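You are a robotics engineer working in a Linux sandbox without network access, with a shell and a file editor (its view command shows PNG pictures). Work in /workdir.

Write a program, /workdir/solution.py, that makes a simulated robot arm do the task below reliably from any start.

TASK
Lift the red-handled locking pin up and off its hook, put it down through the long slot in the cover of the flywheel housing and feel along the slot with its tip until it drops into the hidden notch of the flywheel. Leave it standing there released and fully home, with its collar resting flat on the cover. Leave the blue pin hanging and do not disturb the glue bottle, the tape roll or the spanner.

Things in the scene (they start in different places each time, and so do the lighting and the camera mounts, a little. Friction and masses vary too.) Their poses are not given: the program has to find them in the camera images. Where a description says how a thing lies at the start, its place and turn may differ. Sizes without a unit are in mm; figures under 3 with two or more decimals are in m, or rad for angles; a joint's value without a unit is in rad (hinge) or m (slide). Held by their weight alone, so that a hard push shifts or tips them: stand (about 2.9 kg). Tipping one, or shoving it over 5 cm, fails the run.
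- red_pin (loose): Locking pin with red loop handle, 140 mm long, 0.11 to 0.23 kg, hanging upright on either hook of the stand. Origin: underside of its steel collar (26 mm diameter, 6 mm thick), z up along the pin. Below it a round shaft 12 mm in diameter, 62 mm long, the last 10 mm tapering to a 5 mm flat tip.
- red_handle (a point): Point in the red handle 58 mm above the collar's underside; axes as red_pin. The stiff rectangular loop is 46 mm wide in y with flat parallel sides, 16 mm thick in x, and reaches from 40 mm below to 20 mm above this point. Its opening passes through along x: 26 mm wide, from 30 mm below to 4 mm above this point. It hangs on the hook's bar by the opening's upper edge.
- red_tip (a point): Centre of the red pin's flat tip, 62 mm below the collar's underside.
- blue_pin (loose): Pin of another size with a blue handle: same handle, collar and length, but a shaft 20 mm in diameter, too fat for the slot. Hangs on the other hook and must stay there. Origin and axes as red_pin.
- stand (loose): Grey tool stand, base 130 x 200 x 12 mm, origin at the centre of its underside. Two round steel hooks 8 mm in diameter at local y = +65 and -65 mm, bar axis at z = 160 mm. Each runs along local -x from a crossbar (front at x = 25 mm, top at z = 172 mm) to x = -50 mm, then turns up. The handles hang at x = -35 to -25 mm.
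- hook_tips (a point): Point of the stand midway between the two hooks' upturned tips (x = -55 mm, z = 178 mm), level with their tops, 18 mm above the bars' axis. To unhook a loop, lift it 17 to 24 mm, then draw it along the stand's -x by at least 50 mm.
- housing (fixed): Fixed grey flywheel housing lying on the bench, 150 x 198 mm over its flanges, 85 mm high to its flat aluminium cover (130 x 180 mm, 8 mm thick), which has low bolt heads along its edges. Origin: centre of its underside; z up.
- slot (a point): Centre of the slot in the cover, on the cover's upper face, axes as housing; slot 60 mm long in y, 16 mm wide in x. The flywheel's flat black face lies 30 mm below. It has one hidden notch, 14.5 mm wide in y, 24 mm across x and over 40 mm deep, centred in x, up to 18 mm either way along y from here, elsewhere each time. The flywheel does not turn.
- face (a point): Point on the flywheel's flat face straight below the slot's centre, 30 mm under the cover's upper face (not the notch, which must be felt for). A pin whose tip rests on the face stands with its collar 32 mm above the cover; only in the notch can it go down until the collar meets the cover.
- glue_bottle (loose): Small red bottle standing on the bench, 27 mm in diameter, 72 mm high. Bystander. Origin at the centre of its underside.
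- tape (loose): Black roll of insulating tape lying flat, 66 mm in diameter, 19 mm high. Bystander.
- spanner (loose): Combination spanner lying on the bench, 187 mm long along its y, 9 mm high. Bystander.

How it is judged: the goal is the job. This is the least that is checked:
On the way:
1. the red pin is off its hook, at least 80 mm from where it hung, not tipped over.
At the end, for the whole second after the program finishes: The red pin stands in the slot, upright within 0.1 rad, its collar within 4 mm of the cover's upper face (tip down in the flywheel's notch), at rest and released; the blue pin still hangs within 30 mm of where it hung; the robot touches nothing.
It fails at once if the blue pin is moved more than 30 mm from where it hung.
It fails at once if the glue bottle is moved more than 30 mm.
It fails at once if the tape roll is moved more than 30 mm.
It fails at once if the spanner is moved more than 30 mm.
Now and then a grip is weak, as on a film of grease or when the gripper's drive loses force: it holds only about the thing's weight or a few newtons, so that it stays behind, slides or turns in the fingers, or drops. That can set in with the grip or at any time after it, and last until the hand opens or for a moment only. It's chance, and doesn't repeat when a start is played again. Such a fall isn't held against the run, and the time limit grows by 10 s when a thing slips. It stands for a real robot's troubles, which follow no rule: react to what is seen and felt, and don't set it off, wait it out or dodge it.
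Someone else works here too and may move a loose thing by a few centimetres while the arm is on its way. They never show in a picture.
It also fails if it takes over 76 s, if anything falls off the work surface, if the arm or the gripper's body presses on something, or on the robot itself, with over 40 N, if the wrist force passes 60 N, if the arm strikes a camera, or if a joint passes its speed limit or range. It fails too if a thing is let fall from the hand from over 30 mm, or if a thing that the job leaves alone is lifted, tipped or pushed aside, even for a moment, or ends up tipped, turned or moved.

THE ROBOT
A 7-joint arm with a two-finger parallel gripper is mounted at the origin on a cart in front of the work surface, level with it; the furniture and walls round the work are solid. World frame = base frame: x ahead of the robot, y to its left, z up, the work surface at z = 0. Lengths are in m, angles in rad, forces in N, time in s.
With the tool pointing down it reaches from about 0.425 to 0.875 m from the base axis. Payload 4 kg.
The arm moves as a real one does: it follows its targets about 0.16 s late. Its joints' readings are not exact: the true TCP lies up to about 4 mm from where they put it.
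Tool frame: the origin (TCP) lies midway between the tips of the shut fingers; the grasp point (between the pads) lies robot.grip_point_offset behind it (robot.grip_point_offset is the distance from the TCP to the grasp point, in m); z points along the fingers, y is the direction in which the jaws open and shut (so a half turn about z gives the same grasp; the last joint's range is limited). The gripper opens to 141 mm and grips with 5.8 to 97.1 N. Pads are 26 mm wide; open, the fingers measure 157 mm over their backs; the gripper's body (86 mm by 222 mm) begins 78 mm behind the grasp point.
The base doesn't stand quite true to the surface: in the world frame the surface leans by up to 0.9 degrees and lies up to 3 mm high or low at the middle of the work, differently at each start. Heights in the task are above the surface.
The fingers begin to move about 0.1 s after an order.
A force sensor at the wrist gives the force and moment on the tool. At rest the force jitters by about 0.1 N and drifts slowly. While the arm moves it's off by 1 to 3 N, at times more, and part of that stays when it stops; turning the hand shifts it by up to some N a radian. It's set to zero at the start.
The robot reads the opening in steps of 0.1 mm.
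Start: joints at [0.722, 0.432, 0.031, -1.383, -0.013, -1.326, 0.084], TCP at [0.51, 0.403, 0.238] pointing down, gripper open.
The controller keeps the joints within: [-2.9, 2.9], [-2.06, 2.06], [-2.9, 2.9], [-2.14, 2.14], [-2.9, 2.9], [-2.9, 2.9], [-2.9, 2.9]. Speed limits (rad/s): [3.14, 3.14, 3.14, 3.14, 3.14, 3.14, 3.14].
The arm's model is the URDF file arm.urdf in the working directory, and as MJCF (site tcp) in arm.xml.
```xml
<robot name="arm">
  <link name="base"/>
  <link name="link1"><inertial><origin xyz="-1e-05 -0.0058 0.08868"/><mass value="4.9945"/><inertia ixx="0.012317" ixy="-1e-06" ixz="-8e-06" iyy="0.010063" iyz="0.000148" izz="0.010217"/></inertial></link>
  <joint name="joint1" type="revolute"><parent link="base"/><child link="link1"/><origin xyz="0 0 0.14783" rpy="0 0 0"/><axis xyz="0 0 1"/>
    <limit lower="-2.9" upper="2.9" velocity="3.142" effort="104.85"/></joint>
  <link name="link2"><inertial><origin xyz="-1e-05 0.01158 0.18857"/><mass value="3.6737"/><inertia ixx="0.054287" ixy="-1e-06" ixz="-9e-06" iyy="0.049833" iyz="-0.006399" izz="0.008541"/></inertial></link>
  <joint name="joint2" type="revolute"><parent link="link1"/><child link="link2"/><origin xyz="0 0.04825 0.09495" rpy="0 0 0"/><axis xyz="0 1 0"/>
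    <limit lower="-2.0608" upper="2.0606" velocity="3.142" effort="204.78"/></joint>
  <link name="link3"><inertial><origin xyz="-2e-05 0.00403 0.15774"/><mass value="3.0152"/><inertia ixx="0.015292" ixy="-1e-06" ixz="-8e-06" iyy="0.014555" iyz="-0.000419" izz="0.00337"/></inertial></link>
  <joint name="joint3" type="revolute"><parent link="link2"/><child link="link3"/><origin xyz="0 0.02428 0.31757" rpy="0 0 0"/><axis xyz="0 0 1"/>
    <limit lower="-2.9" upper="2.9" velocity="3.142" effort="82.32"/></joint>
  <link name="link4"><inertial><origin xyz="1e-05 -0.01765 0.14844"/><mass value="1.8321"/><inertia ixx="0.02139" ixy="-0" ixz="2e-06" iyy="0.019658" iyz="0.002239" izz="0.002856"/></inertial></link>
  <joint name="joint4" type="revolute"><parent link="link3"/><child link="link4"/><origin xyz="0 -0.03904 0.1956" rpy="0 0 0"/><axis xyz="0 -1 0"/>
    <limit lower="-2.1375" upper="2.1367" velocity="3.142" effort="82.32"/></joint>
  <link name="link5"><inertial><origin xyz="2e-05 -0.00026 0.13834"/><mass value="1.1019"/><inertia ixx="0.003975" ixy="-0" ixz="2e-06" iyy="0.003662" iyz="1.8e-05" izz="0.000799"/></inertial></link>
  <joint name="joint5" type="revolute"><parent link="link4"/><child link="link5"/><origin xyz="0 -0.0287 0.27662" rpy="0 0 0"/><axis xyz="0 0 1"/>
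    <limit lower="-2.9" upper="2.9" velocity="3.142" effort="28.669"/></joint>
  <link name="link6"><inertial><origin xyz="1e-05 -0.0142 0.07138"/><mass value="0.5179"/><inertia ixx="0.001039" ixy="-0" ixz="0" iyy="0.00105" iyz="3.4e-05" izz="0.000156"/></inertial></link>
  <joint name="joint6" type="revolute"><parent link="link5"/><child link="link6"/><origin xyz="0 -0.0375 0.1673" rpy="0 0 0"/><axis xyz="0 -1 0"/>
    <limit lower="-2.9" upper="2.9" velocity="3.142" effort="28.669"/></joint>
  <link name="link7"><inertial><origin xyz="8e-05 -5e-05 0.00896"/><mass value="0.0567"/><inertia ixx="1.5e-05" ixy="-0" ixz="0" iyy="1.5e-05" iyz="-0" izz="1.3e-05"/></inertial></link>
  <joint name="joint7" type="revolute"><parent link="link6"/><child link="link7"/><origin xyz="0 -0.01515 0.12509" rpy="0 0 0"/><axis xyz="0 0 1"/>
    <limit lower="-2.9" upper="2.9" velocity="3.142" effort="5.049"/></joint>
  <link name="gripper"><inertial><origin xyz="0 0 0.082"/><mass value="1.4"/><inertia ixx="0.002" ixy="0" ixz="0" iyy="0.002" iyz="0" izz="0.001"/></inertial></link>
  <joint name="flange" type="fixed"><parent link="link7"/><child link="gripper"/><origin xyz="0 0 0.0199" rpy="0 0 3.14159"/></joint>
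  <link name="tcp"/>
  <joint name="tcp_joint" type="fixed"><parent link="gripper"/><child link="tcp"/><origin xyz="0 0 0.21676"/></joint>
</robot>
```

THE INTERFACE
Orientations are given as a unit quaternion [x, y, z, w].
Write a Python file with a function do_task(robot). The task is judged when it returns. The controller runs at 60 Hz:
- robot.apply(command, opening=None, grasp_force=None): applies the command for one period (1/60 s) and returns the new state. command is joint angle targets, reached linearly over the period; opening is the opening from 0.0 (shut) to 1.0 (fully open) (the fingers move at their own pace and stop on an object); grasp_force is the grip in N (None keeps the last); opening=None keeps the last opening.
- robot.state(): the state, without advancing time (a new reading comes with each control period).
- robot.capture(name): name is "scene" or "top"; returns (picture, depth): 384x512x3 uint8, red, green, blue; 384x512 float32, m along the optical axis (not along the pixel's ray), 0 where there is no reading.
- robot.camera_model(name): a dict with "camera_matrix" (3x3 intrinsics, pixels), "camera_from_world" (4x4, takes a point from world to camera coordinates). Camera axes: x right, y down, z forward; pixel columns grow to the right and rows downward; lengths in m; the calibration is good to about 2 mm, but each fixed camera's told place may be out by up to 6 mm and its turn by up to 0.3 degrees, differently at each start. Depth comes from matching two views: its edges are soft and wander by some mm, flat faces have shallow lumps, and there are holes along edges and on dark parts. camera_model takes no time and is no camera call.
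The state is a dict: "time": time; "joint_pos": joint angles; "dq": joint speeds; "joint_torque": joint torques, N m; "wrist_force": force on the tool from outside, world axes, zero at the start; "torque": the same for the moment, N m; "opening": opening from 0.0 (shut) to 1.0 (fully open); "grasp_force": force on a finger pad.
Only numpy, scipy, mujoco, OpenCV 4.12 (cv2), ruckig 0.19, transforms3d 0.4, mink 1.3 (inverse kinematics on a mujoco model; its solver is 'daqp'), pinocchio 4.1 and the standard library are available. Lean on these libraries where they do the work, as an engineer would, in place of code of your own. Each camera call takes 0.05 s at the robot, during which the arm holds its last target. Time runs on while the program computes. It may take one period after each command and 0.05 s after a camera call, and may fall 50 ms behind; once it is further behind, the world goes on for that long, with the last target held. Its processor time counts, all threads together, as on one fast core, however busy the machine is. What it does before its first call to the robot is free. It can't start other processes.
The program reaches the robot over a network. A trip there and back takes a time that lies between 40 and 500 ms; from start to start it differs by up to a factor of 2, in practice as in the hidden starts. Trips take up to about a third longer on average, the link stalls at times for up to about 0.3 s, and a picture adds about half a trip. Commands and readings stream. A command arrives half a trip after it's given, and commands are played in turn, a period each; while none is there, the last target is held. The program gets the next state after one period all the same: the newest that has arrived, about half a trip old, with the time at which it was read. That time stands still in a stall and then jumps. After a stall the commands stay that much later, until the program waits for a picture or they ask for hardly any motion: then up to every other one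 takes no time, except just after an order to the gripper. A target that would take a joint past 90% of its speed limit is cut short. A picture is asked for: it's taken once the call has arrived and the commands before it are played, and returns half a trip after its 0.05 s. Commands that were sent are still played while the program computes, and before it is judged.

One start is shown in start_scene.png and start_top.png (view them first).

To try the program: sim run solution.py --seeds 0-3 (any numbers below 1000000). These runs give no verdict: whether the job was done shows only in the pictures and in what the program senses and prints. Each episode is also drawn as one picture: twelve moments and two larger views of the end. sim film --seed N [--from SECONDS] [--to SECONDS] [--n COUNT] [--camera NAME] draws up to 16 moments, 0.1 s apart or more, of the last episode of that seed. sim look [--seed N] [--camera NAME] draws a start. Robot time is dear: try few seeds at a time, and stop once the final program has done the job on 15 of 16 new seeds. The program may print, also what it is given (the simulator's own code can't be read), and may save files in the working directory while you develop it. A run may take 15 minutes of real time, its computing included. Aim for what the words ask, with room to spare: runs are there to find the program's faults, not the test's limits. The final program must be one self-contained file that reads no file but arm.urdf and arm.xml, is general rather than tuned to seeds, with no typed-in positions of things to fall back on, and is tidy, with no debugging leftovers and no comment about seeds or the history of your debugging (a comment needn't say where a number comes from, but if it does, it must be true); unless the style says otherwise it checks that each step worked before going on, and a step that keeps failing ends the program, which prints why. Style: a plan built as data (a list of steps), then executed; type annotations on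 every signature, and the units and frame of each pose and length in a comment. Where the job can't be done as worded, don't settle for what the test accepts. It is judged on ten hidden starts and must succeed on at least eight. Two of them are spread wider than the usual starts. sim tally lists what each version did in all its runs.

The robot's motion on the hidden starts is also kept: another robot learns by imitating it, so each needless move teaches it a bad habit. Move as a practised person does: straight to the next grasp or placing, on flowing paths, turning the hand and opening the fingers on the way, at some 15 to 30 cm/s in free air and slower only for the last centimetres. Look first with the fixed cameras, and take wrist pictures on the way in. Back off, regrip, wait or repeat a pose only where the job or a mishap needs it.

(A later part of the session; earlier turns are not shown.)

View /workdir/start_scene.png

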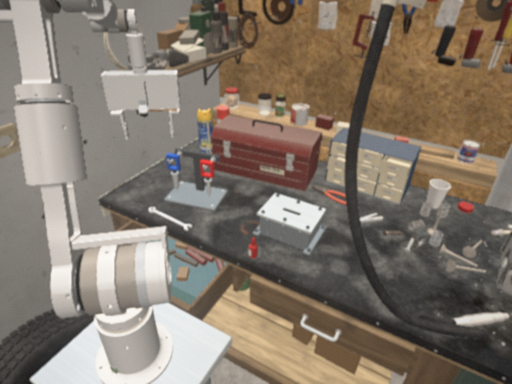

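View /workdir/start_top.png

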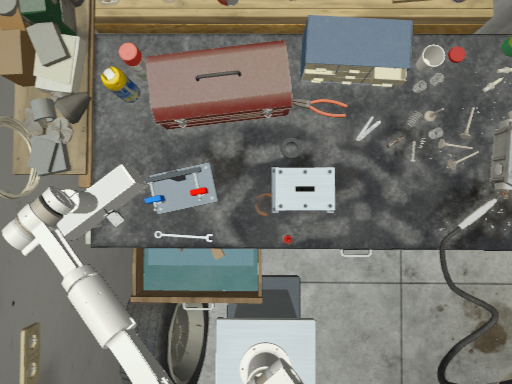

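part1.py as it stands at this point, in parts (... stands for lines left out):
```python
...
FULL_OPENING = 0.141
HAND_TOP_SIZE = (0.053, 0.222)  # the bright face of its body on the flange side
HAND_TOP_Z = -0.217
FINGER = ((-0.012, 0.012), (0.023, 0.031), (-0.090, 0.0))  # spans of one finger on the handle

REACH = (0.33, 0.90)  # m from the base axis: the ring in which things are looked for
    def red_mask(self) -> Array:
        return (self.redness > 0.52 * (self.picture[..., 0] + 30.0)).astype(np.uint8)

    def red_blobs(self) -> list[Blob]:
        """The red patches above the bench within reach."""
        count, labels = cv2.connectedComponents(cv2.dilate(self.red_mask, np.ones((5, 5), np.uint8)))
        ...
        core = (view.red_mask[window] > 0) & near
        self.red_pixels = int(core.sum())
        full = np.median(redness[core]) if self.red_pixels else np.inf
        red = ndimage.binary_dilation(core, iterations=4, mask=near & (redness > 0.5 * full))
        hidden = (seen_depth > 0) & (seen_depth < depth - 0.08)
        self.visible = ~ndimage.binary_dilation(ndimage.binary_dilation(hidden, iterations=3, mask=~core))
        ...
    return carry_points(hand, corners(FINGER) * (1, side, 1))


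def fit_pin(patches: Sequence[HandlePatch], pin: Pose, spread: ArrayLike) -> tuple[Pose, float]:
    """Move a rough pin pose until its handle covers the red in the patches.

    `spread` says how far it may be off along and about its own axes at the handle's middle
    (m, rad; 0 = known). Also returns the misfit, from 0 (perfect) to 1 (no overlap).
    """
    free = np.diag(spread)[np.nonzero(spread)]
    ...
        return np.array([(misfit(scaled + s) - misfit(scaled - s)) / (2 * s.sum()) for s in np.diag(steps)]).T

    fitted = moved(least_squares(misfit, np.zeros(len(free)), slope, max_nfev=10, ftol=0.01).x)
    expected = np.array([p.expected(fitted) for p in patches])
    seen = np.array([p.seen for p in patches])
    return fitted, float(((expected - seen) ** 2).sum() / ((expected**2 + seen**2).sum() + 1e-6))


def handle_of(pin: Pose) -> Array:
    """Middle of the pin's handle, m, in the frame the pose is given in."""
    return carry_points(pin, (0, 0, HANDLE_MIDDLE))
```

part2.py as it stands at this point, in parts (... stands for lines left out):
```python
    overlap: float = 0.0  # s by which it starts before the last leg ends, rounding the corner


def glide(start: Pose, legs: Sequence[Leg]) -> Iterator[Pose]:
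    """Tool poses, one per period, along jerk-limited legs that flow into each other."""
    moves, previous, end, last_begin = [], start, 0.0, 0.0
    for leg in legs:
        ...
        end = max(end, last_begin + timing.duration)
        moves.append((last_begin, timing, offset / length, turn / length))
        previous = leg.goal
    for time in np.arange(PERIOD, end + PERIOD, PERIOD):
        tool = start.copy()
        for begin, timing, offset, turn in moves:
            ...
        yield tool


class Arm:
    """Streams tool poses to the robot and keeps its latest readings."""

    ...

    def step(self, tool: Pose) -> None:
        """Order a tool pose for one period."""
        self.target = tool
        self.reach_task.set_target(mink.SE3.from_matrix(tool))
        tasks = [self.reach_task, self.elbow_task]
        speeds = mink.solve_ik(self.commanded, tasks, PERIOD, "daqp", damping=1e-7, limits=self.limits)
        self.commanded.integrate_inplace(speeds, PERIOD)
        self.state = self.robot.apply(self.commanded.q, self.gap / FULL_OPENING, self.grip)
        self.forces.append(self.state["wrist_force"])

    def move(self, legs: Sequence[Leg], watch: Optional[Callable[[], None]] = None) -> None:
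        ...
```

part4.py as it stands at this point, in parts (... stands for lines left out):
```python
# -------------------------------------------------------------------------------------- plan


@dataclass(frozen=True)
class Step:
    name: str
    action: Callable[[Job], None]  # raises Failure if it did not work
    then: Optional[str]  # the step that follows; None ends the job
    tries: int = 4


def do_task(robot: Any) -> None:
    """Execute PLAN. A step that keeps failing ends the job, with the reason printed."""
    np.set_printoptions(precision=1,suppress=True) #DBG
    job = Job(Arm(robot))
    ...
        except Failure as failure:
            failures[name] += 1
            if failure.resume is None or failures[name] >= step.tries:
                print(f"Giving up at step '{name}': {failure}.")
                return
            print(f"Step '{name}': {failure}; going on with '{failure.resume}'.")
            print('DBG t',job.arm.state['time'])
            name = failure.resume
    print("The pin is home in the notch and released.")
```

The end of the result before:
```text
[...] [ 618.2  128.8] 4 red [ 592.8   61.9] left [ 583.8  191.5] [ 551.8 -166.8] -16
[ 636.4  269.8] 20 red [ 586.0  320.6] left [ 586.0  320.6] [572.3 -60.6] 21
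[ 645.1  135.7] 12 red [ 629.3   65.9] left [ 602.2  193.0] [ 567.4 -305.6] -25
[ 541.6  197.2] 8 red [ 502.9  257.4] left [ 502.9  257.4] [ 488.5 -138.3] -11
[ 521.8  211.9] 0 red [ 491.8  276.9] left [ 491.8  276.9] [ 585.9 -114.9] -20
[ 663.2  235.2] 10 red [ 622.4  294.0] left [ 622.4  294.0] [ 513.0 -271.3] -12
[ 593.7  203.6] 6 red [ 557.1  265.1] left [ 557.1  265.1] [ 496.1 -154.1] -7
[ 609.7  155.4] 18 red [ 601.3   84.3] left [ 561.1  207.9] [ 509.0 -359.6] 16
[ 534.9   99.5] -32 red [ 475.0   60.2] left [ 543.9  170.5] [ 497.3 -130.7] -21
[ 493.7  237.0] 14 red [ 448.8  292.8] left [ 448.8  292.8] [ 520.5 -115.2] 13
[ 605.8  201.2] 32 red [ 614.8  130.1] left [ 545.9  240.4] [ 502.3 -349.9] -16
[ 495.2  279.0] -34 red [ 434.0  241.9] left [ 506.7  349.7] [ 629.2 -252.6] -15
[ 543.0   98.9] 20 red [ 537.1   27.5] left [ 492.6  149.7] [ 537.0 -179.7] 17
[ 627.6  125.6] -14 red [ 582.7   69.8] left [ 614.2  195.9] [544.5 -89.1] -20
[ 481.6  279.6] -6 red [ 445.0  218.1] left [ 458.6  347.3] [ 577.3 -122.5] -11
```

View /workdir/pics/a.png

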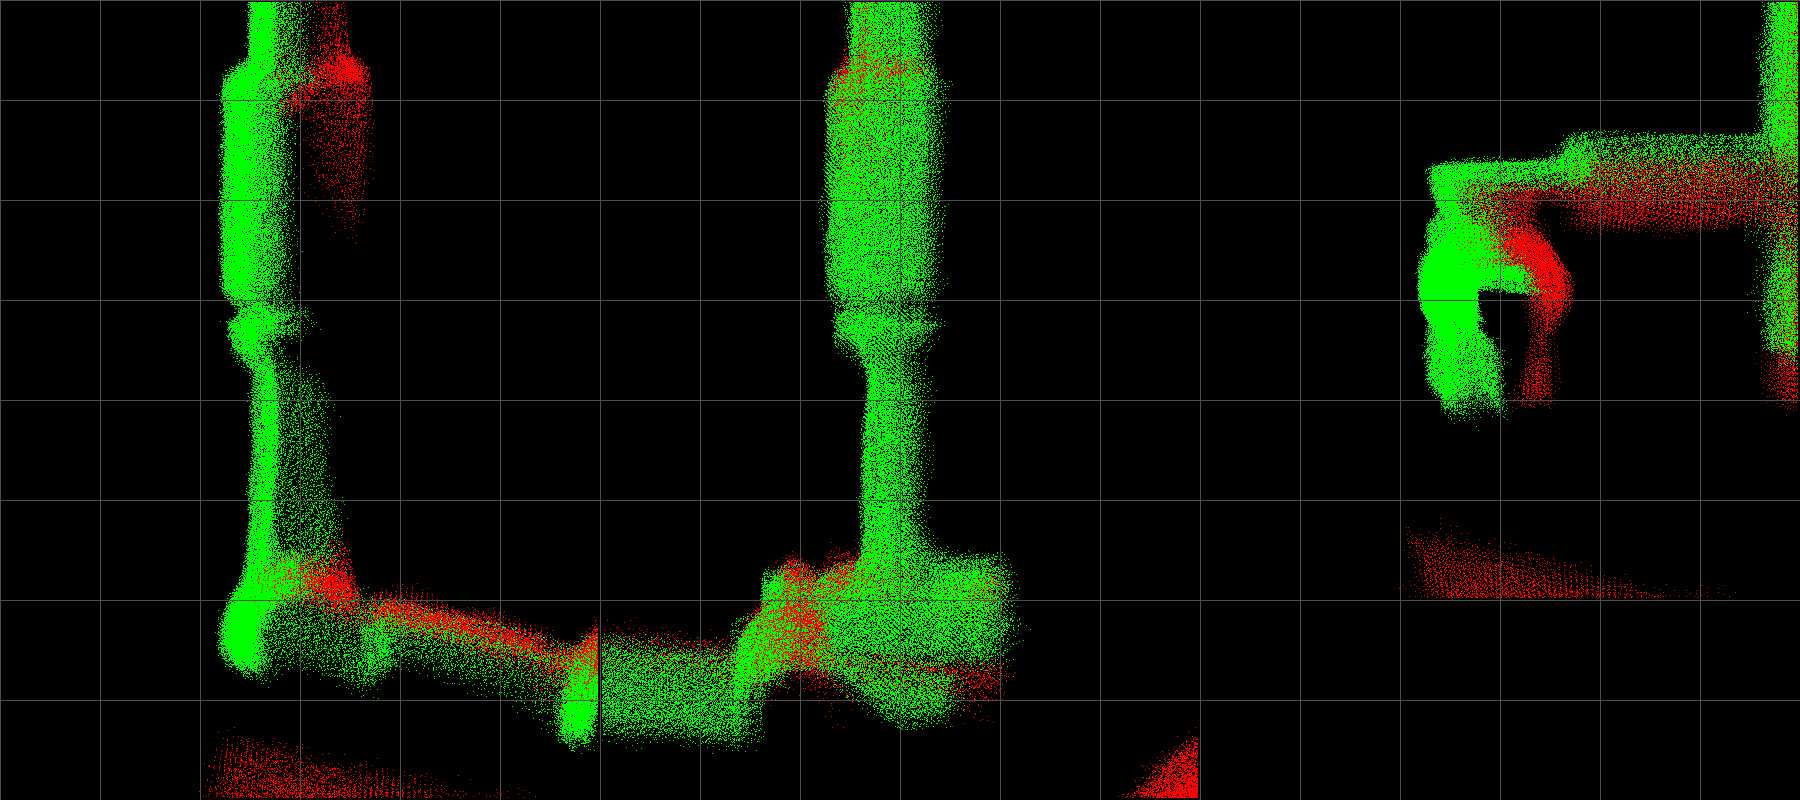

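```bash
cd /workdir; python - <<'E'
s=open('part1.py').read()
s=s.replace("FINGER = ((-0.012, 0.012), (0.023, 0.031), (-0.090, 0.0))","FINGER = ((-0.013, 0.013), (0.023, 0.033), (-0.090, 0.002))").replace("redness > 0.5 * full","redness > 0.42 * full")
s=s.replace('''    def red_blobs(''','''    def cloud(self) -> Array:
        """Points (m, world) on the surfaces round the arm, without the smeared depth edges."""
        nearest, farthest = (op(self.depth, np.ones((3, 3))) for op in (cv2.erode, cv2.dilate))
        rows, columns = np.nonzero((nearest > 0) & (farthest - nearest < 0.025))
        points = self.camera.unproject(columns, rows, self.depth[rows, columns])
        return points[(points[:, 0] > 0.15) & (np.hypot(*points[:, :2].T) < 1.05) & (points[:, 2] > -0.02)]

    def red_blobs(''')
s+='''

def spot_loose_pin(views: Sequence[View], earlier: Sequence[View]) -> Optional[Pose]:
    """Pose of a red pin that lies or stands anywhere; None if it cannot be made out.

    The handle gives the pose. Which end the shaft is on shows in what differs from `earlier`,
    pictures from the same cameras without the pin there.
    """
    changes = [cv2.absdiff(new.picture, old.picture).max(2).astype(np.float32) for new, old in zip(views, earlier)]
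    shaft = np.linspace((0, 0, 0.01), (0, 0, 0.005 - SHAFT_LENGTH), 15)
    blobs = [
        blob.centre
        for view, change in zip(views, changes)
        for blob in view.red_blobs()
        if np.median(sample(change, blob.pixels, order=0)) > 30
    ]

    def cost(pin: Pose) -> float:
        shown = [sample(c, v.camera.project(carry_points(pin, shaft))[0]) for v, c in zip(views, changes)]
        return pin_misfit(patches, pin) + 0.2 * (1 - np.minimum(np.array(shown) / 30, 1).mean())

    found = []
    for index, centre in enumerate(blobs):
        if any(np.linalg.norm(centre - other) < 0.03 for other in blobs[:index]):
            continue
        patches = [p for p in (HandlePatch(view, centre) for view in views) if p.red_pixels > 25]
        if not patches:
            continue
        guesses = [
            pose(centre, (0, 0, yaw)) @ pose(turn=lean) @ shift(z=-HANDLE_MIDDLE)
            for yaw in np.radians(np.arange(0, 360, 20))
            for lean in ((0, 1.6, 0), (0, 1.0, 0), (0, 2.2, 0), (0, 0.15, 0), (0.6, 0, 0), (1.5, 0, 0))
        ]
        for guess in sorted(guesses, key=cost)[:8]:
            for _ in range(2):
                guess = fit_pin(patches, guess, (0.008, 0.008, 0.008, 0.3, 0.3, 0.3))[0]
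            found.append((cost(guess), guess))
    print('DBG loose',len(blobs),sorted(round(float(f[0]),3) for f in found))
    best_cost, best = min(found, key=lambda entry: entry[0], default=(np.inf, None))
    return best if best_cost < 0.35 else None
'''
a=s.index('    expected = np.array([p.expected(fitted)');b=s.index('\n\ndef handle_of')
s=s[:a]+"    return fitted, pin_misfit(patches, fitted)\n"+s[b:]
s=s.replace('def fit_pin(','''def pin_misfit(patches: Sequence[HandlePatch], pin: Pose) -> float:
    """How badly a pin pose explains the red in the patches: 0 perfect, 1 no overlap."""
    expected = np.array([patch.expected(pin) for patch in patches])
    seen = np.array([patch.seen for patch in patches])
    return float(1 - 2 * (expected * seen).sum() / ((expected**2 + seen**2).sum() + 1e-6))


def fit_pin(''').replace("Also returns the misfit, from 0 (perfect) to 1 (no overlap).","Also returns the misfit.")
open('part1.py','w').write(s)

s=open('part2.py').read()
s=s.replace('legs: Sequence[Leg]) -> Iterator','legs: Sequence[Leg], period: float = PERIOD) -> Iterator').replace('np.arange(PERIOD, end + PERIOD, PERIOD)','np.arange(period, end + period, period)').replace("one per period, along","one per period (s), along")
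s=s.replace('''

@dataclass
class Leg''','''CLEARANCE = 0.035  # m that a route should keep between the robot and the furniture

HULL = (  # boxes round the robot: body in arm.xml, and x, y, z spans in its frame, m
    ("gripper", ((-0.027, 0.027), (-0.111, 0.111), (0.0, 0.128))),
    ("gripper", ((-0.062, 0.0), (-0.018, 0.018), (0.08, 0.13))),
    ("gripper", ((-0.013, 0.013), (-0.048, 0.048), (0.128, 0.195))),
    ("gripper", ((-0.03, 0.03), (-0.03, 0.03), (-0.145, 0.0))),
    ("link5", ((-0.034, 0.034), (-0.07, 0.052), (0.133, 0.201))),
    ("link5", ((-0.04, 0.04), (-0.04, 0.04), (-0.3, 0.133))),
)


@dataclass
class Leg''')
a=s.index('class Arm:');b=s.index('    @property\n    def force')
s=s[:a]+'''class Chain:
    """A kinematic copy of the arm."""

    def __init__(self, model: mujoco.MjModel, joints: Array) -> None:
        self.configuration = mink.Configuration(model, joints)
        self.reach_task = mink.FrameTask("tcp", "site", position_cost=1.0, orientation_cost=0.3)
        self.elbow_task = mink.PostureTask(model, cost=[0, 0, 0.02, 0, 0, 0, 0], gain=0.001)
        self.elbow_task.set_target(np.zeros(7))
        self.limits = [
            mink.ConfigurationLimit(model, min_distance_from_limits=0.05),
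            mink.VelocityLimit(model, {f"joint{i}": 2.2 for i in range(1, 8)}),
        ]

    def copy(self) -> "Chain":
        return Chain(self.configuration.model, self.configuration.q)

    @property
    def tool(self) -> Pose:
        return self.configuration.get_transform_frame_to_world("tcp", "site").as_matrix()

    def reach(self, tool: Pose, seconds: float) -> None:
        """Move the joints towards a tool pose, as far as they can go in this time."""
        self.reach_task.set_target(mink.SE3.from_matrix(tool))
        tasks = [self.reach_task, self.elbow_task]
        speeds = mink.solve_ik(self.configuration, tasks, seconds, "daqp", damping=1e-5, limits=self.limits)
        self.configuration.integrate_inplace(speeds, seconds)

    def distances(self, points: Array) -> Array:
        """Distance (m) of each point (m, world) from the forearm and the hand."""
        squares = []
        for name, spans in HULL:
            body, (low, high) = self.configuration.data.body(name), np.transpose(spans)
            local = (points - body.xpos) @ body.xmat.reshape(3, 3)
            outside = local - np.clip(local, low, high)
            squares.append(np.einsum("ij,ij->i", outside, outside))
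        return np.sqrt(np.min(squares, axis=0))

    def rehearse(self, legs: Sequence[Leg], obstacles: Array) -> Optional[Array]:
        """Follow the legs. Returns the clearance (m) from the obstacle points (m, world) every
        0.1 s, or None if the arm cannot follow them."""
        clearances = []
        for tool in glide(self.tool, legs, 0.1):
            self.reach(tool, 0.06)
            self.reach(tool, 0.02)
            error = relative(tool, self.tool) - np.eye(4)
            wrist_folded = abs(self.configuration.q[5]) > 2.15
            if abs(error[:3, 3]).max() > 0.003 or abs(error).max() > 0.02 or wrist_folded:
                return None
            clearances.append(self.distances(obstacles).min(initial=1.0))
        return np.array(clearances)


class Arm:
    """Streams tool poses to the robot and keeps its latest readings."""

    def __init__(self, robot: Any) -> None:
        model = mujoco.MjModel.from_xml_path("arm.xml")
        self.robot, self.state = robot, robot.state()
        self.commanded = Chain(model, self.state["joint_pos"])
        self.measured = self.commanded.copy()
        self.target = self.tool  # the tool pose last ordered
        self.stride = np.zeros(3)  # m, world: how far the target moved in the last period
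        self.forces = deque([self.state["wrist_force"]], maxlen=3)
        self.gap = FULL_OPENING  # ordered opening, m

    @property
    def tool(self) -> Pose:
        """The tool's pose by the latest joint readings."""
        self.measured.configuration.update(self.state["joint_pos"])
        return self.measured.tool

'''+s[b:]
a=s.index('        self.target = tool\n');b=s.index('        self.forces.append')
s=s[:a]+'''        self.target, self.stride = tool, tool[:3, 3] - self.target[:3, 3]
        self.commanded.reach(tool, PERIOD)
        self.state = self.robot.apply(self.commanded.configuration.q, self.gap / FULL_OPENING, GRIP_FORCE)
'''+s[b:]
s+='''
    def brake(self) -> None:
        """Run out a move that was broken off."""
        while np.linalg.norm(self.stride) > 2e-4:
            self.step(pose(0.8 * self.stride) @ self.target)

    def obstacles(self, views: Sequence[View], above: float) -> Array:
        """Thinned points (m, world) of all that is seen above a height (m), the robot excepted."""
        points = np.vstack([view.cloud() for view in views])
        points = points[points[:, 2] > above]
        cells = np.floor(points / 0.015).astype(int) @ (1, 1000, 1000_000)
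        _, first, counts = np.unique(cells, return_index=True, return_counts=True)
        points = points[first[counts > 2]]
        points = points[np.hypot(*points[:, :2].T) > REACH[0]]
        return points[self.commanded.distances(points) > 0.018]

    def best_route(self, routes: Sequence[list[Leg]], obstacles: Array) -> list[Leg]:
        """Of routes listed from direct to roundabout, the quickest that keeps clear of obstacles."""
        best, best_cost = None, np.inf
        for legs in routes:
            clearances = self.commanded.copy().rehearse(legs, obstacles)
            if clearances is None or clearances.min() < 0.002:
                continue
            wanted = np.minimum(CLEARANCE, clearances[0] + 0.002 * (np.arange(len(clearances)) - 1))
            crowding = (np.maximum(wanted / clearances - 1, 0) ** 2).sum()
            cost = 0.1 * len(clearances) + crowding
            if cost < best_cost:
                best, best_cost = legs, cost
                dbg=([l is legs for l in routes].index(True),np.round(clearances*1000).astype(int).tolist()) #DBG
            if crowding < 0.1:
                break
        if best is None:
            raise Failure("there is no clear way for the arm")
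        print('DBG route',dbg[0],min(dbg[1]),dbg[1][:22])
        return best
'''
open('part2.py','w').write(s)

s=open('part3.py').read()
def cut(a,b,new):
    global s
    i=s.index(a);j=s.index(b,i) if b else len(s);s=s[:i]+new+s[j:]
s=s.replace("LIFT = 0.020","LIFT = 0.021").replace("    bench: Pose =","    furniture: Array = field(default_factory=lambda: np.zeros((0, 3)))  # points above the things\n    bench: Pose =")
s=s.replace("    slot: Pose =","    hook: Array = field(default_factory=lambda: np.zeros(3))  # hanging pin's origin, stand frame\n    slot: Pose =")
cut('def see_hanging_pin','def sink','''def fit_hanging_pin(job: Job, views: Sequence[View], along: float) -> tuple[Array, float]:
    """Where the red pin hangs (m, stand frame), if up to `along` (m) from job.hook; and the misfit."""
    guess = job.hanging_pin()
    hook_end = carry_points(job.stand @ shift(y=np.copysign(HOOK_Y, job.hook[1])), corners(HOOK_END))
    patches = [HandlePatch(view, handle_of(guess), hook_end) for view in views]
    patches = [patch for patch in patches if patch.red_pixels > 25] or patches
    seen, misfit = fit_pin(patches, guess, (along, 0.002, 0.0005, 0, 0, 0))
    print('DBG hang',relative(job.stand,seen)[:3,3]*1000,round(misfit,2))
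    return relative(job.stand, seen)[:3, 3], misfit


def follow_stand(job: Job) -> None:
    """Look whether the stand, or the pin on it, has been moved, and note where to."""
    views = [job.look("scene")]
    stand, agreeing = fit_stand(views, job.stand)
    print('DBG stand',agreeing,relative(job.stand, stand)[:3,3]*1000)
    if agreeing < 60 or moved_apart(stand, job.stand):
        both = views + [job.look("top")]
        spotted = spot_stand(both, job.bench)
        guesses = [stand] + ([spotted[0]] if spotted else [])
        stand, agreeing = max((fit_stand(both, guess) for guess in guesses), key=lambda fit: fit[1])
        print('DBG stand',agreeing,relative(job.stand, stand)[:3,3]*1000)
        if agreeing < 40:
            raise Failure("the stand cannot be made out", "approach")
        if moved_apart(stand, job.stand):
            job.stand = stand
    hook, misfit = fit_hanging_pin(job, views, 0.015)
    if misfit < 0.15 and abs(hook[0] - job.hook[0]) > 0.008:
        job.hook = hook


def moved_apart(one: Pose, other: Pose) -> bool:
    """Whether two poses of an upright thing differ by more than the cameras' scatter."""
    change = relative(one, other)
    return bool(np.linalg.norm(change[:3, 3]) > 0.003 or abs(yaw_of(change)) > 0.04)


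def see_held_pin(job: Job) -> bool:
    """Look at the pin in the fingers. If it has slid or turned, correct job.grip and say so."""
    view = job.look("scene")
    job.watch_grip()
    tool = job.arm.tool
    job.pin = believed = tool @ np.linalg.inv(job.grip)
    patches = [HandlePatch(view, handle_of(believed), nearer_finger(tool, view.camera))]
    if patches[0].red_pixels < 20:
        return False
    spread = (0.002, 0.002, 0.02, 0, 0.2, 0)
    fits = [fit_pin(patches, believed, spread)]
    if fits[0][1] > 0.15:
        guesses = [
            believed @ pose((0, 0, GRASP_HEIGHT), (0, lean, 0)) @ shift(z=along - GRASP_HEIGHT)
            for along, lean in product(np.arange(-0.04, 0.041, 0.01), np.arange(-0.9, 0.91, 0.3))
        ]
        fits += [fit_pin(patches, g, spread) for g in sorted(guesses, key=lambda g: pin_misfit(patches, g))[:3]]
    seen, misfit = min(fits, key=lambda fit: fit[1])
    change = relative(believed, seen)
    along = handle_of(change)[2] - HANDLE_MIDDLE
    lean = np.arctan2(change[0, 2], change[2, 2])
    print('DBG held %.2f'%job.arm.state['time'],handle_of(change)*1000-[0,0,48],'lean %.2f misfit %.2f -> %.2f'%(lean,pin_misfit(patches,believed),misfit),patches[0].red_pixels,round(job.arm.state['grasp_force']))
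    turned = abs(lean) > 0.15
    if misfit > min(0.2, 0.6 * pin_misfit(patches, believed)) or not (turned or abs(along) > 0.0065):
        return False
    change = shift(y=-change[1, 3]) @ change if turned else shift(z=along)
    job.pin, job.grip = believed @ change, relative(change, job.grip)
    return True


''')
s=s.replace('''    def grip_at(''','''    def hanging_pin(self) -> Pose:
        """Pose of the pin on its hook."""
        return pose(carry_points(self.stand, self.hook), (0, 0, yaw_of(self.stand)))

    def grip_at(''')
s=s.replace('"regrip"','"search"')
cut('def slide(','# ------------------------------------------------------------------------------------- steps','''def slide(job: Job) -> Array:
    """Draw the tip along the face, pressing lightly; returns where it lost it (m, slot frame)."""
    goal, edge = job.tip_for(job.arm.target), job.tip
    face, speed, turns = edge[2], 0.0, 0
    for tick in range(round(14.0 / PERIOD)):
        tip, touch = job.tip, job.touch
        job.watch_grip()
        face += np.clip(tip[2] - face, -0.002 * PERIOD, 0.002 * PERIOD)
        if touch[2] > 1.8:
            edge = np.array([tip[0], tip[1], face])
        if (touch[2] < 1.2 and tick > 10) or tip[2] < face - 0.0025:
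            return edge
        at_end = job.sweep * tip[1] > SWEEP_END + 0.005 * turns
        if at_end or -job.sweep * touch[1] > 2.5 + 0.7 * touch[2]:
            job.sweep, speed, turns = -job.sweep, -speed, turns + 1
            if turns > 2:
                break
        speed = min(0.016, speed + 0.1 * PERIOD)
        goal[0] += 0.002 * PERIOD * (touch[0] - np.clip(touch[0], -1.0, 1.0))
        goal[1] += job.sweep * speed * PERIOD
        goal[2] += 0.3 * (tip[2] + 0.00015 * (touch[2] - FEEL_FORCE) - goal[2])
        job.arm.step(job.tool_for(goal))
    raise Failure("no notch was felt along the slot", "search")


def close_on_handle(job: Job, speed: float) -> None:
    """Move in round the handle at `speed` (m/s) and shut the fingers on its flat sides."""
    arm = job.arm
    job.tare = arm.force
    arm.move([Leg(job.pin @ job.grip, speed)], lambda: job.watch_force(10.0, "search"))
    arm.gap = 0.0
    arm.hold(1.2, until=lambda: arm.state["grasp_force"] > 0.5 * GRIP_FORCE or arm.opening < HANDLE_WIDTH + 0.0005)
    arm.hold(0.05)
    print('DBG grasp %.2f'%arm.state['time'],round(arm.opening,4),round(arm.state['grasp_force'],1),job.touch)
    if not arm.hold(0.4, until=lambda: abs(arm.opening - HANDLE_WIDTH) < 0.002):
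        raise Failure("the fingers did not shut on the handle", "search")


def let_go(job: Job) -> None:
    """Open the fingers and wait until they are off the handle."""
    job.arm.gap = APPROACH_GAP
    if not job.arm.hold(2.0, until=lambda: job.arm.opening > HANDLE_WIDTH + 0.004):
        raise Failure("the fingers do not open")


def to_slot(job: Job, start: Pose) -> list[Leg]:
    """Legs from a tool pose at carrying height to just over the nearer end of the slot."""
    end = np.copysign(SWEEP_START, job.tip_for(start)[1])
    return [
        Leg(job.tool_for((0, end, CARRY_HEIGHT)), 0.28, overlap=0.4),
        Leg(job.tool_for((0, end, ENTRY_HEIGHT)), 0.1, overlap=0.35),
    ]


def carry_route(job: Job, back: float, aside: float) -> list[Leg]:
    """Legs off the hook, up, and round the stand's corners to the slot.

    The pin goes `back` and `aside` (m, along the stand's -x and y) before it rises.
    """
    start = relative(job.stand, job.arm.target @ np.linalg.inv(job.grip))[:2, 3]
    goal = relative(job.stand, job.slot)[:2, 3]
    rise = CARRY_HEIGHT - job.tip_for(job.arm.target)[2]

    def over(place: Array, height: float) -> Pose:
        """Tool pose with the pin at `place` (m, stand frame), `height` (m) higher than now."""
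        return shift(*(job.stand[:2, :2] @ (place - start)), height) @ job.arm.target

    here = np.array([DRAWN_X - back, start[1]])
    legs = [Leg(over(here, 0.0), 0.15)]
    if aside:
        here = here + (0, np.copysign(aside, goal[1]))
        legs.append(Leg(over(here, 0.0), 0.2, overlap=0.28))
    legs.append(Leg(over(here, rise), 0.25, overlap=0.28))
    for corner_x in (DRAWN_X - 0.005, 0.07):
        if (abs(np.linspace(here, goal, 100)) < (0.082, 0.125)).all(1).any():
            here = np.array([corner_x, np.copysign(0.14, goal[1])])
            legs.append(Leg(over(here, rise), 0.25, overlap=0.4))
    return legs + to_slot(job, legs[-1].goal)


''')
s=s.replace("TIP_PLAY =","FEEL_FORCE = 4.0  # N on the flywheel's face\nIN_NOTCH = -FACE_DEPTH - 0.012  # m, slot frame: a tip this low is in the notch\nTIP_PLAY =")
cut('    see_hanging_pin(job, views, spotted[1])','    REC.notes','''    job.furniture = job.arm.obstacles(views, above=0.25)
    job.hook = np.array([HANG_X, spotted[1], HANG_Z])
    job.hook, misfit = fit_hanging_pin(job, views, 0.006)
    if misfit > 0.3:
        raise Failure("the red handle does not show on its hook", "survey")
    job.pin=job.hanging_pin() #DBG
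''')
cut('def approach(',None,'''def approach(job: Job) -> None:
    """Bring the open fingers up to the hanging handle and check that it is still there.

    They come from above, or along the hook where furniture leaves no room overhead.
    """
    job.pin, job.grip, job.twist = job.hanging_pin(), job.grip_at(), 0.0
    job.arm.gap = APPROACH_GAP

    def near(back: float, up: float, aside: float = 0.0) -> Pose:
        """Tool pose offset from the grasp; m along the pin's -x, z and y."""
        return job.pin @ shift(-back, aside, up) @ job.grip

    routes = [[Leg(near(0, HOVER), 0.28)]]
    for ready, back in product(((0, HOVER), (0.04, 0.03), (0.04, 0.0)), (0.06, 0.11, 0.16)):
        routes.append([Leg(near(back, HOVER), 0.28), Leg(near(*ready), 0.2, overlap=0.3)])
    for back in (0.11, 0.16):
        dip = [Leg(near(back, HOVER), 0.28), Leg(near(back, 0.0), 0.2, overlap=0.4)]
        routes.append(dip + [Leg(near(0.04, 0.0), 0.2, overlap=0.35)])
    job.arm.move(job.arm.best_route([legs + [Leg(near(0, 0), 0.13)] for legs in routes], job.furniture)[:-1])
    follow_stand(job)
    if moved_apart(job.hanging_pin(), job.pin):
        raise Failure("the pin has been moved", "approach")


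def grasp(job: Job) -> None:
    """Take hold of the hanging pin."""
    close_on_handle(job, 0.13)


def lift(job: Job) -> None:
    """Raise the loop off the hook's bar and check that the pin came along."""
    arm, hanging = job.arm, job.hanging_pin()
    raised = hanging @ shift(x=0.001, z=LIFT) @ job.grip
    arm.move([Leg(raised, 0.1)], lambda: job.watch_force(20.0, "search"))
    arm.hold(0.6, until=lambda: arm.tool[2, 3] > raised[2, 3] - 0.008)
    if see_held_pin(job) and job.pin[2, 3] < hanging[2, 3] + LIFT - 0.005:
        risen = max(job.pin[2, 3] - hanging[2, 3], 0.0)
        arm.move([Leg(shift(z=-risen) @ raised, 0.08)])
        let_go(job)
        job.pin, job.grip = hanging, job.grip_at()
        raise Failure("the pin stayed behind on its hook", "grasp")


def carry(job: Job) -> None:
    """Draw the loop off the hook and carry the pin to the slot."""
    detours = ((0, 0), (0, 0.04), (0.04, 0), (0, 0.08), (0.08, 0), (0.04, 0.08), (0, 0.14), (0.12, 0.06))
    route = job.arm.best_route([carry_route(job, *detour) for detour in detours], job.furniture)
    job.arm.move(route, job.watch_carry)


def lower(job: Job) -> None:
    """Check the pin in the hand, then put its tip through the slot until it meets the flywheel."""
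    arm = job.arm
    entry = job.tip_for(arm.target)
    job.sweep = -np.sign(entry[1])
    arm.hold(0.15)
    if see_held_pin(job):
        clear = shift(z=max(entry[2] - job.tip[2], 0.0)) @ arm.target
        arm.move([Leg(clear, 0.15), Leg(job.tool_for(entry), 0.15, overlap=0.3)], job.watch_grip)
        arm.hold(0.25)
    arm.hold(0.05)
    job.tare = arm.force
    for across in (0.0, 0.008, -0.008, 0.016, -0.016, 0.024, -0.024):  # m, slot x
        if across:
            above = job.tool_for((across, entry[1] / 2, job.tip[2] + 0.005))
            arm.move([Leg(shift(z=0.005) @ arm.target, 0.05), Leg(above, 0.06, overlap=0.05)])
            arm.hold(0.15)
        landed = sink(job, IN_NOTCH, lambda height: 6.0 if height > -0.022 else 2.2)
        print('DBG lower %.2f'%arm.state['time'],landed,job.tip*1000,job.touch)
        stopped_early = job.tip[2] > -FACE_DEPTH / 2
        if stopped_early or (not landed and job.touch[2] > 1.5):
            see_held_pin(job)
        if job.tip[2] < -FACE_DEPTH / 2:
            return
    raise Failure("the tip does not find the slot")


def feel(job: Job) -> None:
    """Feel along the slot until the tip drops into the notch."""
    for _ in range(15):
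        if job.tip[2] < IN_NOTCH:
            return
        edge = slide(job)
        job.grip = shift(z=edge[2] + FACE_DEPTH) @ job.grip  # the face tells where the tip truly is
        landed = sink(job, IN_NOTCH, lambda z: 2.5 if z > -FACE_DEPTH - 0.0012 else 10.0, edge[1] + job.sweep * TIP_PLAY)
        print('DBG feel %.2f'%job.arm.state['time'],edge*1000,landed,job.tip*1000,job.touch)
        if not landed and job.touch[2] > 1.8:
            see_held_pin(job)
    raise Failure("the tip does not drop into the notch", "search")


def seat(job: Job) -> None:
    """Push the pin down until its collar meets the cover; look if that is not plainly felt."""
    nearly = 0.005 - SHAFT_LENGTH
    landed = sink(job, -SHAFT_LENGTH - 0.006, lambda height: 3.5 if height < nearly else 12.0)
    print('DBG seat %.2f'%job.arm.state['time'],landed,job.tip*1000,job.touch)
    job.pin = job.arm.tool @ np.linalg.inv(job.grip)
    if not landed or job.tip[2] > nearly:
        slipped = see_held_pin(job)
        if job.tip[2] > nearly + 0.003:
            raise Failure("the collar is not down on the cover", "feel" if slipped else "search")


def release(job: Job) -> None:
    """Let go and draw the hand off the handle."""
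    let_go(job)
    reach = relative(job.arm.target, job.pin @ shift(z=HANDLE_TOP))[2, 3]
    job.arm.move([Leg(job.arm.target @ shift(z=min(reach - 0.035, -HOVER)), 0.2)])


def confirm(job: Job) -> None:
    """See that the free pin stands with its collar on the cover, unless it is out of sight."""
    job.arm.hold(0.1)
    home = job.slot @ planar(0, relative(job.slot, job.pin)[1, 3], job.twist)
    patch = HandlePatch(job.look("scene"), handle_of(home))
    fits = [fit_pin([patch], home @ shift(z=up), (0.001, 0.004, 0.01, 0, 0, 0.1)) for up in (0.0, 0.03)]
    seen, misfit = min(fits, key=lambda fit: fit[1])
    print('DBG home',relative(home,seen)[:3,3]*1000,round(misfit,2),patch.red_pixels)
    if patch.red_pixels > 40 and (misfit > 0.4 or relative(home, seen)[2, 3] > 0.008):
        raise Failure("the pin does not look home", "search")


# ---------------------------------------------------------------------- steps after a mishap


def free(job: Job) -> None:
    """The carried pin has caught on something: leave it on its hook, or lift it clear."""
    arm = job.arm
    see_held_pin(job)
    x, y, _ = handle_of(relative(job.stand, job.pin))
    if HOOK_END[0][0] - 0.008 < x < CROSSBAR_X and abs(y - job.hook[1]) < 0.02:
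        arm.move([Leg(pose(job.stand[:3, 0] * (job.hook[0] - x)) @ arm.target, 0.05)])
        raise Failure("the loop caught on the hook", "search")
    clear = shift(z=max(CARRY_HEIGHT - job.tip[2], 0.01)) @ arm.target
    arm.move(arm.best_route([[Leg(clear, 0.1)] + to_slot(job, clear)], job.furniture), job.watch_grip)


def search(job: Job) -> Optional[str]:
    """Open the hand and find the pin. Returns the step to go on with, unless it must be fetched."""
    arm = job.arm
    arm.brake()
    let_go(job)
    arm.hold(0.4)
    view = job.look("scene")
    if fit_hanging_pin(job, [view], 0.015)[1] < 0.35:
        return "approach"

    # Swing the arm out of the top camera's way, away from where the pin most likely is.
    before = job.first_views["scene"].red_mask
    fresh = [blob for blob in view.red_blobs() if sample(before, blob.pixels, order=0).mean() < 0.3]
    likely = max(fresh, key=lambda blob: len(blob.pixels)).centre if fresh else arm.target[:3, 3]
    heading = np.arctan2(likely[1], likely[0])
    routes = []
    for swing, back in product(sorted((heading - 0.55, heading + 0.55), key=abs), (HOVER, 0.0)):
        aside = planar(0, 0, swing) @ pose((0.52, 0, SAFE_HEIGHT), (np.pi, 0, 0))
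        routes.append([Leg(arm.target @ shift(z=-back), 0.2), Leg(aside, 0.28, overlap=0.25)])
    arm.move(arm.best_route(routes, job.furniture))
    arm.hold(0.25)
    views = [job.look(name) for name in job.first_views]
    pin = spot_loose_pin(views, list(job.first_views.values()))
    if pin is None:
        raise Failure("the red pin is nowhere to be seen", "search")
    job.pin, job.clutter = pin, arm.obstacles(views, above=-0.02)
    in_slot = relative(job.slot, pin)
    print('DBG found',pin[:3,3]*1000,pin[:3,:3].T*100,in_slot[:3,3]*1000)
    if (abs(in_slot[:3, 3]) < (0.01, 0.03, 0.005)).all() and in_slot[2, 2] > np.cos(0.15):
        return DONE
    return None


def plan_fetch(job: Job) -> tuple[list[Leg], list[Leg]]:
    """Choose job.grip and job.twist so that the arm can both take the loose pin and stand it in
    the slot. Returns the legs up to the pin, and from the grasp to the slot."""
    arm, pin = job.arm, job.pin
    local = carry_points(np.linalg.inv(pin), job.clutter)
    clutter = job.clutter[~(abs(local - (0, 0, 0.008)) < (0.022, 0.034, 0.082)).all(1)]
    clutter = clutter[(clutter[:, 2] > 0.025) | (np.linalg.norm(clutter - handle_of(pin), axis=1) < 0.2)]
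    in_slot = (abs(carry_points(relative(job.slot, pin), (0, 0, -0.04))) < (0.015, 0.04, 0.05)).all()
    out = 0.07 * (pin[:3, 2] if in_slot else np.array([0, 0, 1.0]))

    def passes(chain: Chain, legs: list[Leg]) -> bool:
        clearances = chain.rehearse(legs, clutter)
        return clearances is not None and clearances.min() > 0.003

    for pitch, sign, roll in product(np.radians((0, 25, 45, 60, 75, 90)), (1, -1), (0, np.pi)):
        tool = pin @ job.grip_at(sign * pitch, roll)
        if tool[2, 2] > -0.6:
            continue
        lowest = tool[2, 3] - FINGER[0][1] * abs(tool[2, 0]) - APPROACH_GAP / 2 * abs(tool[2, 1])
        if not in_slot:  # the fingertips stay off whatever the handle lies on
            tool = shift(z=np.clip(carry_points(pin, corners(LOOP))[:, 2].min() + 0.002 - lowest, 0, 0.01)) @ tool
        job.grip = relative(pin, tool)
        ready = shift(z=0.02) @ tool @ shift(z=-0.05 if in_slot else -0.02)
        inward = [Leg(shift(z=max(SAFE_HEIGHT - ready[2, 3], 0)) @ ready, 0.25), Leg(ready, 0.2, overlap=0.35)]
        at_pin = arm.commanded.copy()
        if not passes(at_pin, inward + [Leg(tool, 0.1)]):
            continue
        drawn = pose(out) @ tool
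        high = shift(z=max(SAFE_HEIGHT - drawn[2, 3], 0)) @ drawn
        for job.twist in np.radians((0, 180, 30, -30, 150, -150, 60, -60, 120, -120, 90, -90)):
            onward = to_slot(job, high)
            across = shift(z=max(SAFE_HEIGHT - onward[0].goal[2, 3], 0)) @ onward[0].goal
            outward = [Leg(drawn, 0.12), Leg(high, 0.25, overlap=0.25), Leg(across, 0.2, overlap=0.3)] + onward
            homeward = [Leg(job.tool_for((0, 0, -SHAFT_LENGTH)), 0.2)]
            homeward.append(Leg(homeward[0].goal @ shift(z=-HOVER), 0.2))
            if passes(at_pin.copy(), outward + homeward):
                print('DBG fetch',np.degrees([sign*pitch,roll,job.twist]))
                return inward, outward
    raise Failure("the pin lies where the arm cannot take it and stand it up")


def fetch(job: Job) -> None:
    """Pick up the loose pin, turn it upright and bring it over the slot."""
    inward, outward = plan_fetch(job)
    job.arm.move(inward)
    close_on_handle(job, 0.04)
    job.arm.move(outward, job.watch_grip)
''')
s=s.replace("    bench: Pose =","    clutter: Array = field(default_factory=lambda: np.zeros((0, 3)))  # points on everything\n    bench: Pose =")
s=s.replace("SWEEP_START, SWEEP_END =","SAFE_HEIGHT = 0.30  # m, world: a tool this high takes the pin over everything on the bench\nSWEEP_START, SWEEP_END =")
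s=s.replace('''resume)


def fit_hanging''','''resume)

    def watch_carry(self) -> None:
        """Break off if the carried pin is lost or catches on something."""
        self.watch_grip()
        self.watch_force(7.0, "free")


def fit_hanging''')
s=s.replace("\n\n@dataclass\nclass Job",'DONE = "done"\n\n\n@dataclass\nclass Job')
open('part3.py','w').write(s)
E
cat > part4.py <<'E'


# -------------------------------------------------------------------------------------- plan


@dataclass(frozen=True)
class Step:
    name: str
    action: Callable[[Job], Optional[str]]  # raises Failure if it did not work
    then: str  # the step that follows, unless the action names another
    tries: int = 4


PLAN = [
    Step("survey", survey, then="approach"),
    Step("approach", approach, then="grasp"),
    Step("grasp", grasp, then="lift"),
    Step("lift", lift, then="carry"),
    Step("carry", carry, then="lower"),
    Step("lower", lower, then="feel"),
    Step("feel", feel, then="seat"),
    Step("seat", seat, then="release"),
    Step("release", release, then="confirm"),
    Step("confirm", confirm, then=DONE),
    # Reached only after a mishap.
    Step("free", free, then="lower"),
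    Step("search", search, then="fetch"),
    Step("fetch", fetch, then="lower"),
]


def do_task(robot: Any) -> None:
    """Execute PLAN. A step that keeps failing ends the job, with the reason printed."""
    np.set_printoptions(precision=1,suppress=True,linewidth=200) #DBG
    job = Job(Arm(robot))
    steps = {step.name: step for step in PLAN}
    failures = dict.fromkeys(steps, 0)
    name = PLAN[0].name
    while name != DONE:
        step = steps[name]
        REC.step=name;REC.job=job #DBG
        try:
            name = step.action(job) or step.then
        except Failure as failure:
            failures[name] += 1
            if failure.resume is None or failures[name] >= step.tries:
                print(f"Giving up at step '{name}': {failure}.")
                return
            print(f"Step '{name}': {failure}; going on with '{failure.resume}'.")
            print('DBG t',job.arm.state['time'])
            name = failure.resume
    print("The pin is home in the notch and released.")
E
cat part1.py part2.py part3.py part4.py rec.py > dev.py
cat > t7.py <<'E'
import dev,pickle,glob,time,sys
from dev import *
np.set_printoptions(precision=1,suppress=True,linewidth=200)
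class Fake:
    grip_point_offset=.0115
    def __init__(s,d): s.d=d;s.s=dict(d['state']);s.notes=[]
    def state(s): return s.s
    def apply(s,c,o,g): s.s=dict(s.s,joint_pos=np.array(c));return s.s
    def capture(s,n): return s.d[n][0]
    def camera_model(s,n): return s.d[n+'_m']
D=[pickle.load(open(f,'rb')) for f in sorted(glob.glob('data/g_*'))]
dev.follow_stand=lambda j:None
def run(d,st=None):
    dev.REC=r=Fake(d);j=Job(Arm(r));t=time.process_time();survey(j);t1=time.process_time()
    if st: j.stand=j.bench@planar(st[0],st[1],np.radians(st[2]));j.hook[1]=.065
    print('==',st,j.hanging_pin()[:3,3]*1000,len(j.furniture),'direct',j.arm.commanded.copy().rehearse([Leg(j.hanging_pin()@shift(z=HOVER)@j.grip_at(),.28)],j.furniture)*1000)
    try:
        approach(j);t2=time.process_time();j.arm.move([Leg(j.pin@shift(z=LIFT)@j.grip,.2)]);carry(j);print(round(t1-t,2),round(t2-t1,2))
    except Failure as e: print('FAIL',e)
if __name__=='__main__':
  for i in (0,2,6,12):run(D[i])
  for st in ((.665,.28,0),(.665,.28,-30),(.665,.28,30),(.6,.28,0),(.6,.28,-30),(.56,.29,-10),(.64,.25,0),(.47,.28,35)):run(D[1],st)
E
python t7.py | grep -v hang
```

```text
== None [476.4 173.6  99.3] 1679 direct [ 28.5  33.9  44.4  57.   66.2  70.   76.5  92.5 114.6 136.4 151.3 157.4 158. ]
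DBG route 0 28 [28, 34, 44, 57, 66, 70, 77, 92, 115, 136, 151, 157, 158, 158, 158, 158, 159, 160, 162, 163, 163]
DBG route 0 159 [159, 160, 163, 167, 171, 172, 172, 173, 180, 195, 215, 235, 254, 271, 291, 311, 323, 314, 304, 293, 282, 272]
0.36 0.21
== None [589.1 320.6  99.2] 1342 direct [44.2 43.6 41.2 35.  24.3 11.9  3.6  6.9  6.3]
DBG route 4 34 [45, 48, 54, 59, 61, 60, 57, 51, 45, 41, 40, 40, 38, 34, 34, 37, 40, 41]
DBG route 0 20 [20, 24, 30, 42, 53, 57, 57, 57, 60, 70, 87, 108, 131, 156, 182, 209, 235, 263, 290, 317, 311, 305]
0.31 0.33
== None [626.4 301.8 103.9] 1417 direct [32.2 31.2 27.7 19.2  4.8  0.   0.   0.5  6.9  8.7  8.7]
DBG route 8 27 [33, 38, 46, 54, 56, 53, 47, 40, 30, 27, 34, 44, 50, 51, 51, 51, 49, 44, 41, 41, 41]
DBG route 1 26 [26, 29, 29, 31, 32, 37, 47, 55, 54, 51, 55, 66, 87, 114, 142, 171, 199, 227, 256, 284, 312, 318]
0.42 0.52
== None [436.9 248.8  97.2] 1375 direct [ 39.6  44.7  54.6  66.2  74.2  76.1  71.6  69.7  77.3  92.6 107.5 115.5 117.4 117.4]
DBG route 0 40 [40, 45, 55, 66, 74, 76, 72, 70, 77, 93, 107, 116, 117, 117, 117, 117, 118, 119, 122, 125, 125, 125]
DBG route 0 119 [119, 119, 120, 121, 124, 125, 124, 125, 129, 143, 162, 182, 197, 207, 218, 230, 243, 257, 273, 289, 307, 319]
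0.34 0.26
== (0.665, 0.28, 0) [635.  344.8 102.7] 1594 direct [36.3 33.3 25.   8.3  0.   0.   0.   0.   0.   0. ]
DBG route 11 24 [37, 42, 50, 60, 67, 69, 68, 67, 70, 74, 69, 58, 50, 48, 48, 45, 45, 45, 45, 44, 36, 27]
DBG route 3 24 [24, 24, 24, 24, 24, 26, 27, 29, 40, 49, 50, 48, 51, 62, 81, 108, 137, 165, 194, 222, 249, 277]
0.47 0.59
== (0.665, 0.28, -30) [671.4 350.7 103. ] 1594 direct [36.3 33.7 26.5 12.4  0.   0.   0.   0.   0.   0.   0.   0.   0. ]
FAIL there is no clear way for the arm
== (0.665, 0.28, 30) [606.4 321.5 102.5] 1594 direct [36.5 35.1 31.7 25.5 17.   7.6  0.   0.8  2.8  2.8]
DBG route 4 37 [37, 39, 43, 48, 52, 54, 54, 50, 44, 41, 40, 40, 39, 37, 38, 43, 48, 48, 48]
DBG route 0 29 [29, 30, 34, 44, 54, 57, 54, 54, 57, 67, 85, 109, 134, 160, 186, 213, 241, 269, 297, 325, 315, 305]
0.42 0.38
== (0.6, 0.28, 0) [570.  344.8 102.3] 1594 direct [36.7 36.5 34.3 27.  13.5  0.   0.   0.   0.   0. ]
DBG route 8 37 [37, 42, 52, 65, 75, 80, 81, 77, 66, 53, 45, 44, 48, 50, 50, 49, 48, 48, 48, 48, 48]
DBG route 0 27 [27, 27, 27, 29, 35, 36, 31, 30, 30, 31, 40, 59, 81, 105, 129, 153, 177, 200, 225, 252, 279, 306]
0.41 0.53
== (0.6, 0.28, -30) [606.4 350.7 102.6] 1594 direct [36.6 35.7 32.5 24.9 12.6  0.   0.   0.   0.   0.   0.   0.   0. ]
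DBG route 11 20 [37, 38, 41, 45, 49, 51, 45, 37, 32, 33, 42, 52, 52, 55, 43, 27, 20, 20, 20, 20, 20, 21]
DBG route 6 21 [24, 24, 24, 21, 21, 24, 25, 25, 29, 37, 52, 68, 80, 81, 79, 82, 93, 110, 131, 152, 171, 192]
0.42 0.73
== (0.56, 0.29, -10) [541.7 358.9 102.2] 1594 direct [36.8 37.4 37.7 35.5 29.5 19.8  7.3  0.   0.   0.   0. ]
DBG route 4 30 [37, 40, 45, 50, 54, 56, 54, 50, 45, 38, 32, 31, 32, 31, 30, 32, 37, 45, 45, 45]
DBG route 0 28 [28, 28, 29, 36, 46, 48, 45, 44, 45, 45, 49, 61, 80, 101, 124, 147, 169, 190, 210, 233, 258, 282]
0.3 0.38
== (0.64, 0.25, 0) [610.  314.8 102.5] 1594 direct [36.6 35.6 31.2 19.6  0.   0.   0.   0.   0.   0. ]
DBG route 9 31 [38, 44, 57, 73, 85, 92, 92, 86, 73, 56, 41, 31, 33, 42, 48, 49, 49, 48, 46, 45, 45, 45]
DBG route 1 24 [24, 24, 24, 29, 30, 32, 39, 47, 47, 42, 44, 53, 71, 96, 124, 152, 180, 209, 237, 264, 291, 318]
0.27 0.43
== (0.47, 0.28, 35) [408.  316.3 101.2] 1594 direct [ 37.8  45.4  61.6  85.8 112.8 137.4 155.3 165.1 167.6 167.6]
DBG route 0 38 [38, 45, 62, 86, 113, 137, 155, 165, 168, 168, 167, 167, 167, 167, 167, 167, 167, 167]
DBG route 0 168 [168, 175, 185, 195, 204, 207, 208, 209, 215, 228, 232, 229, 227, 229, 235, 246, 260, 277, 297, 319, 323, 313]
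0.28 0.19
```

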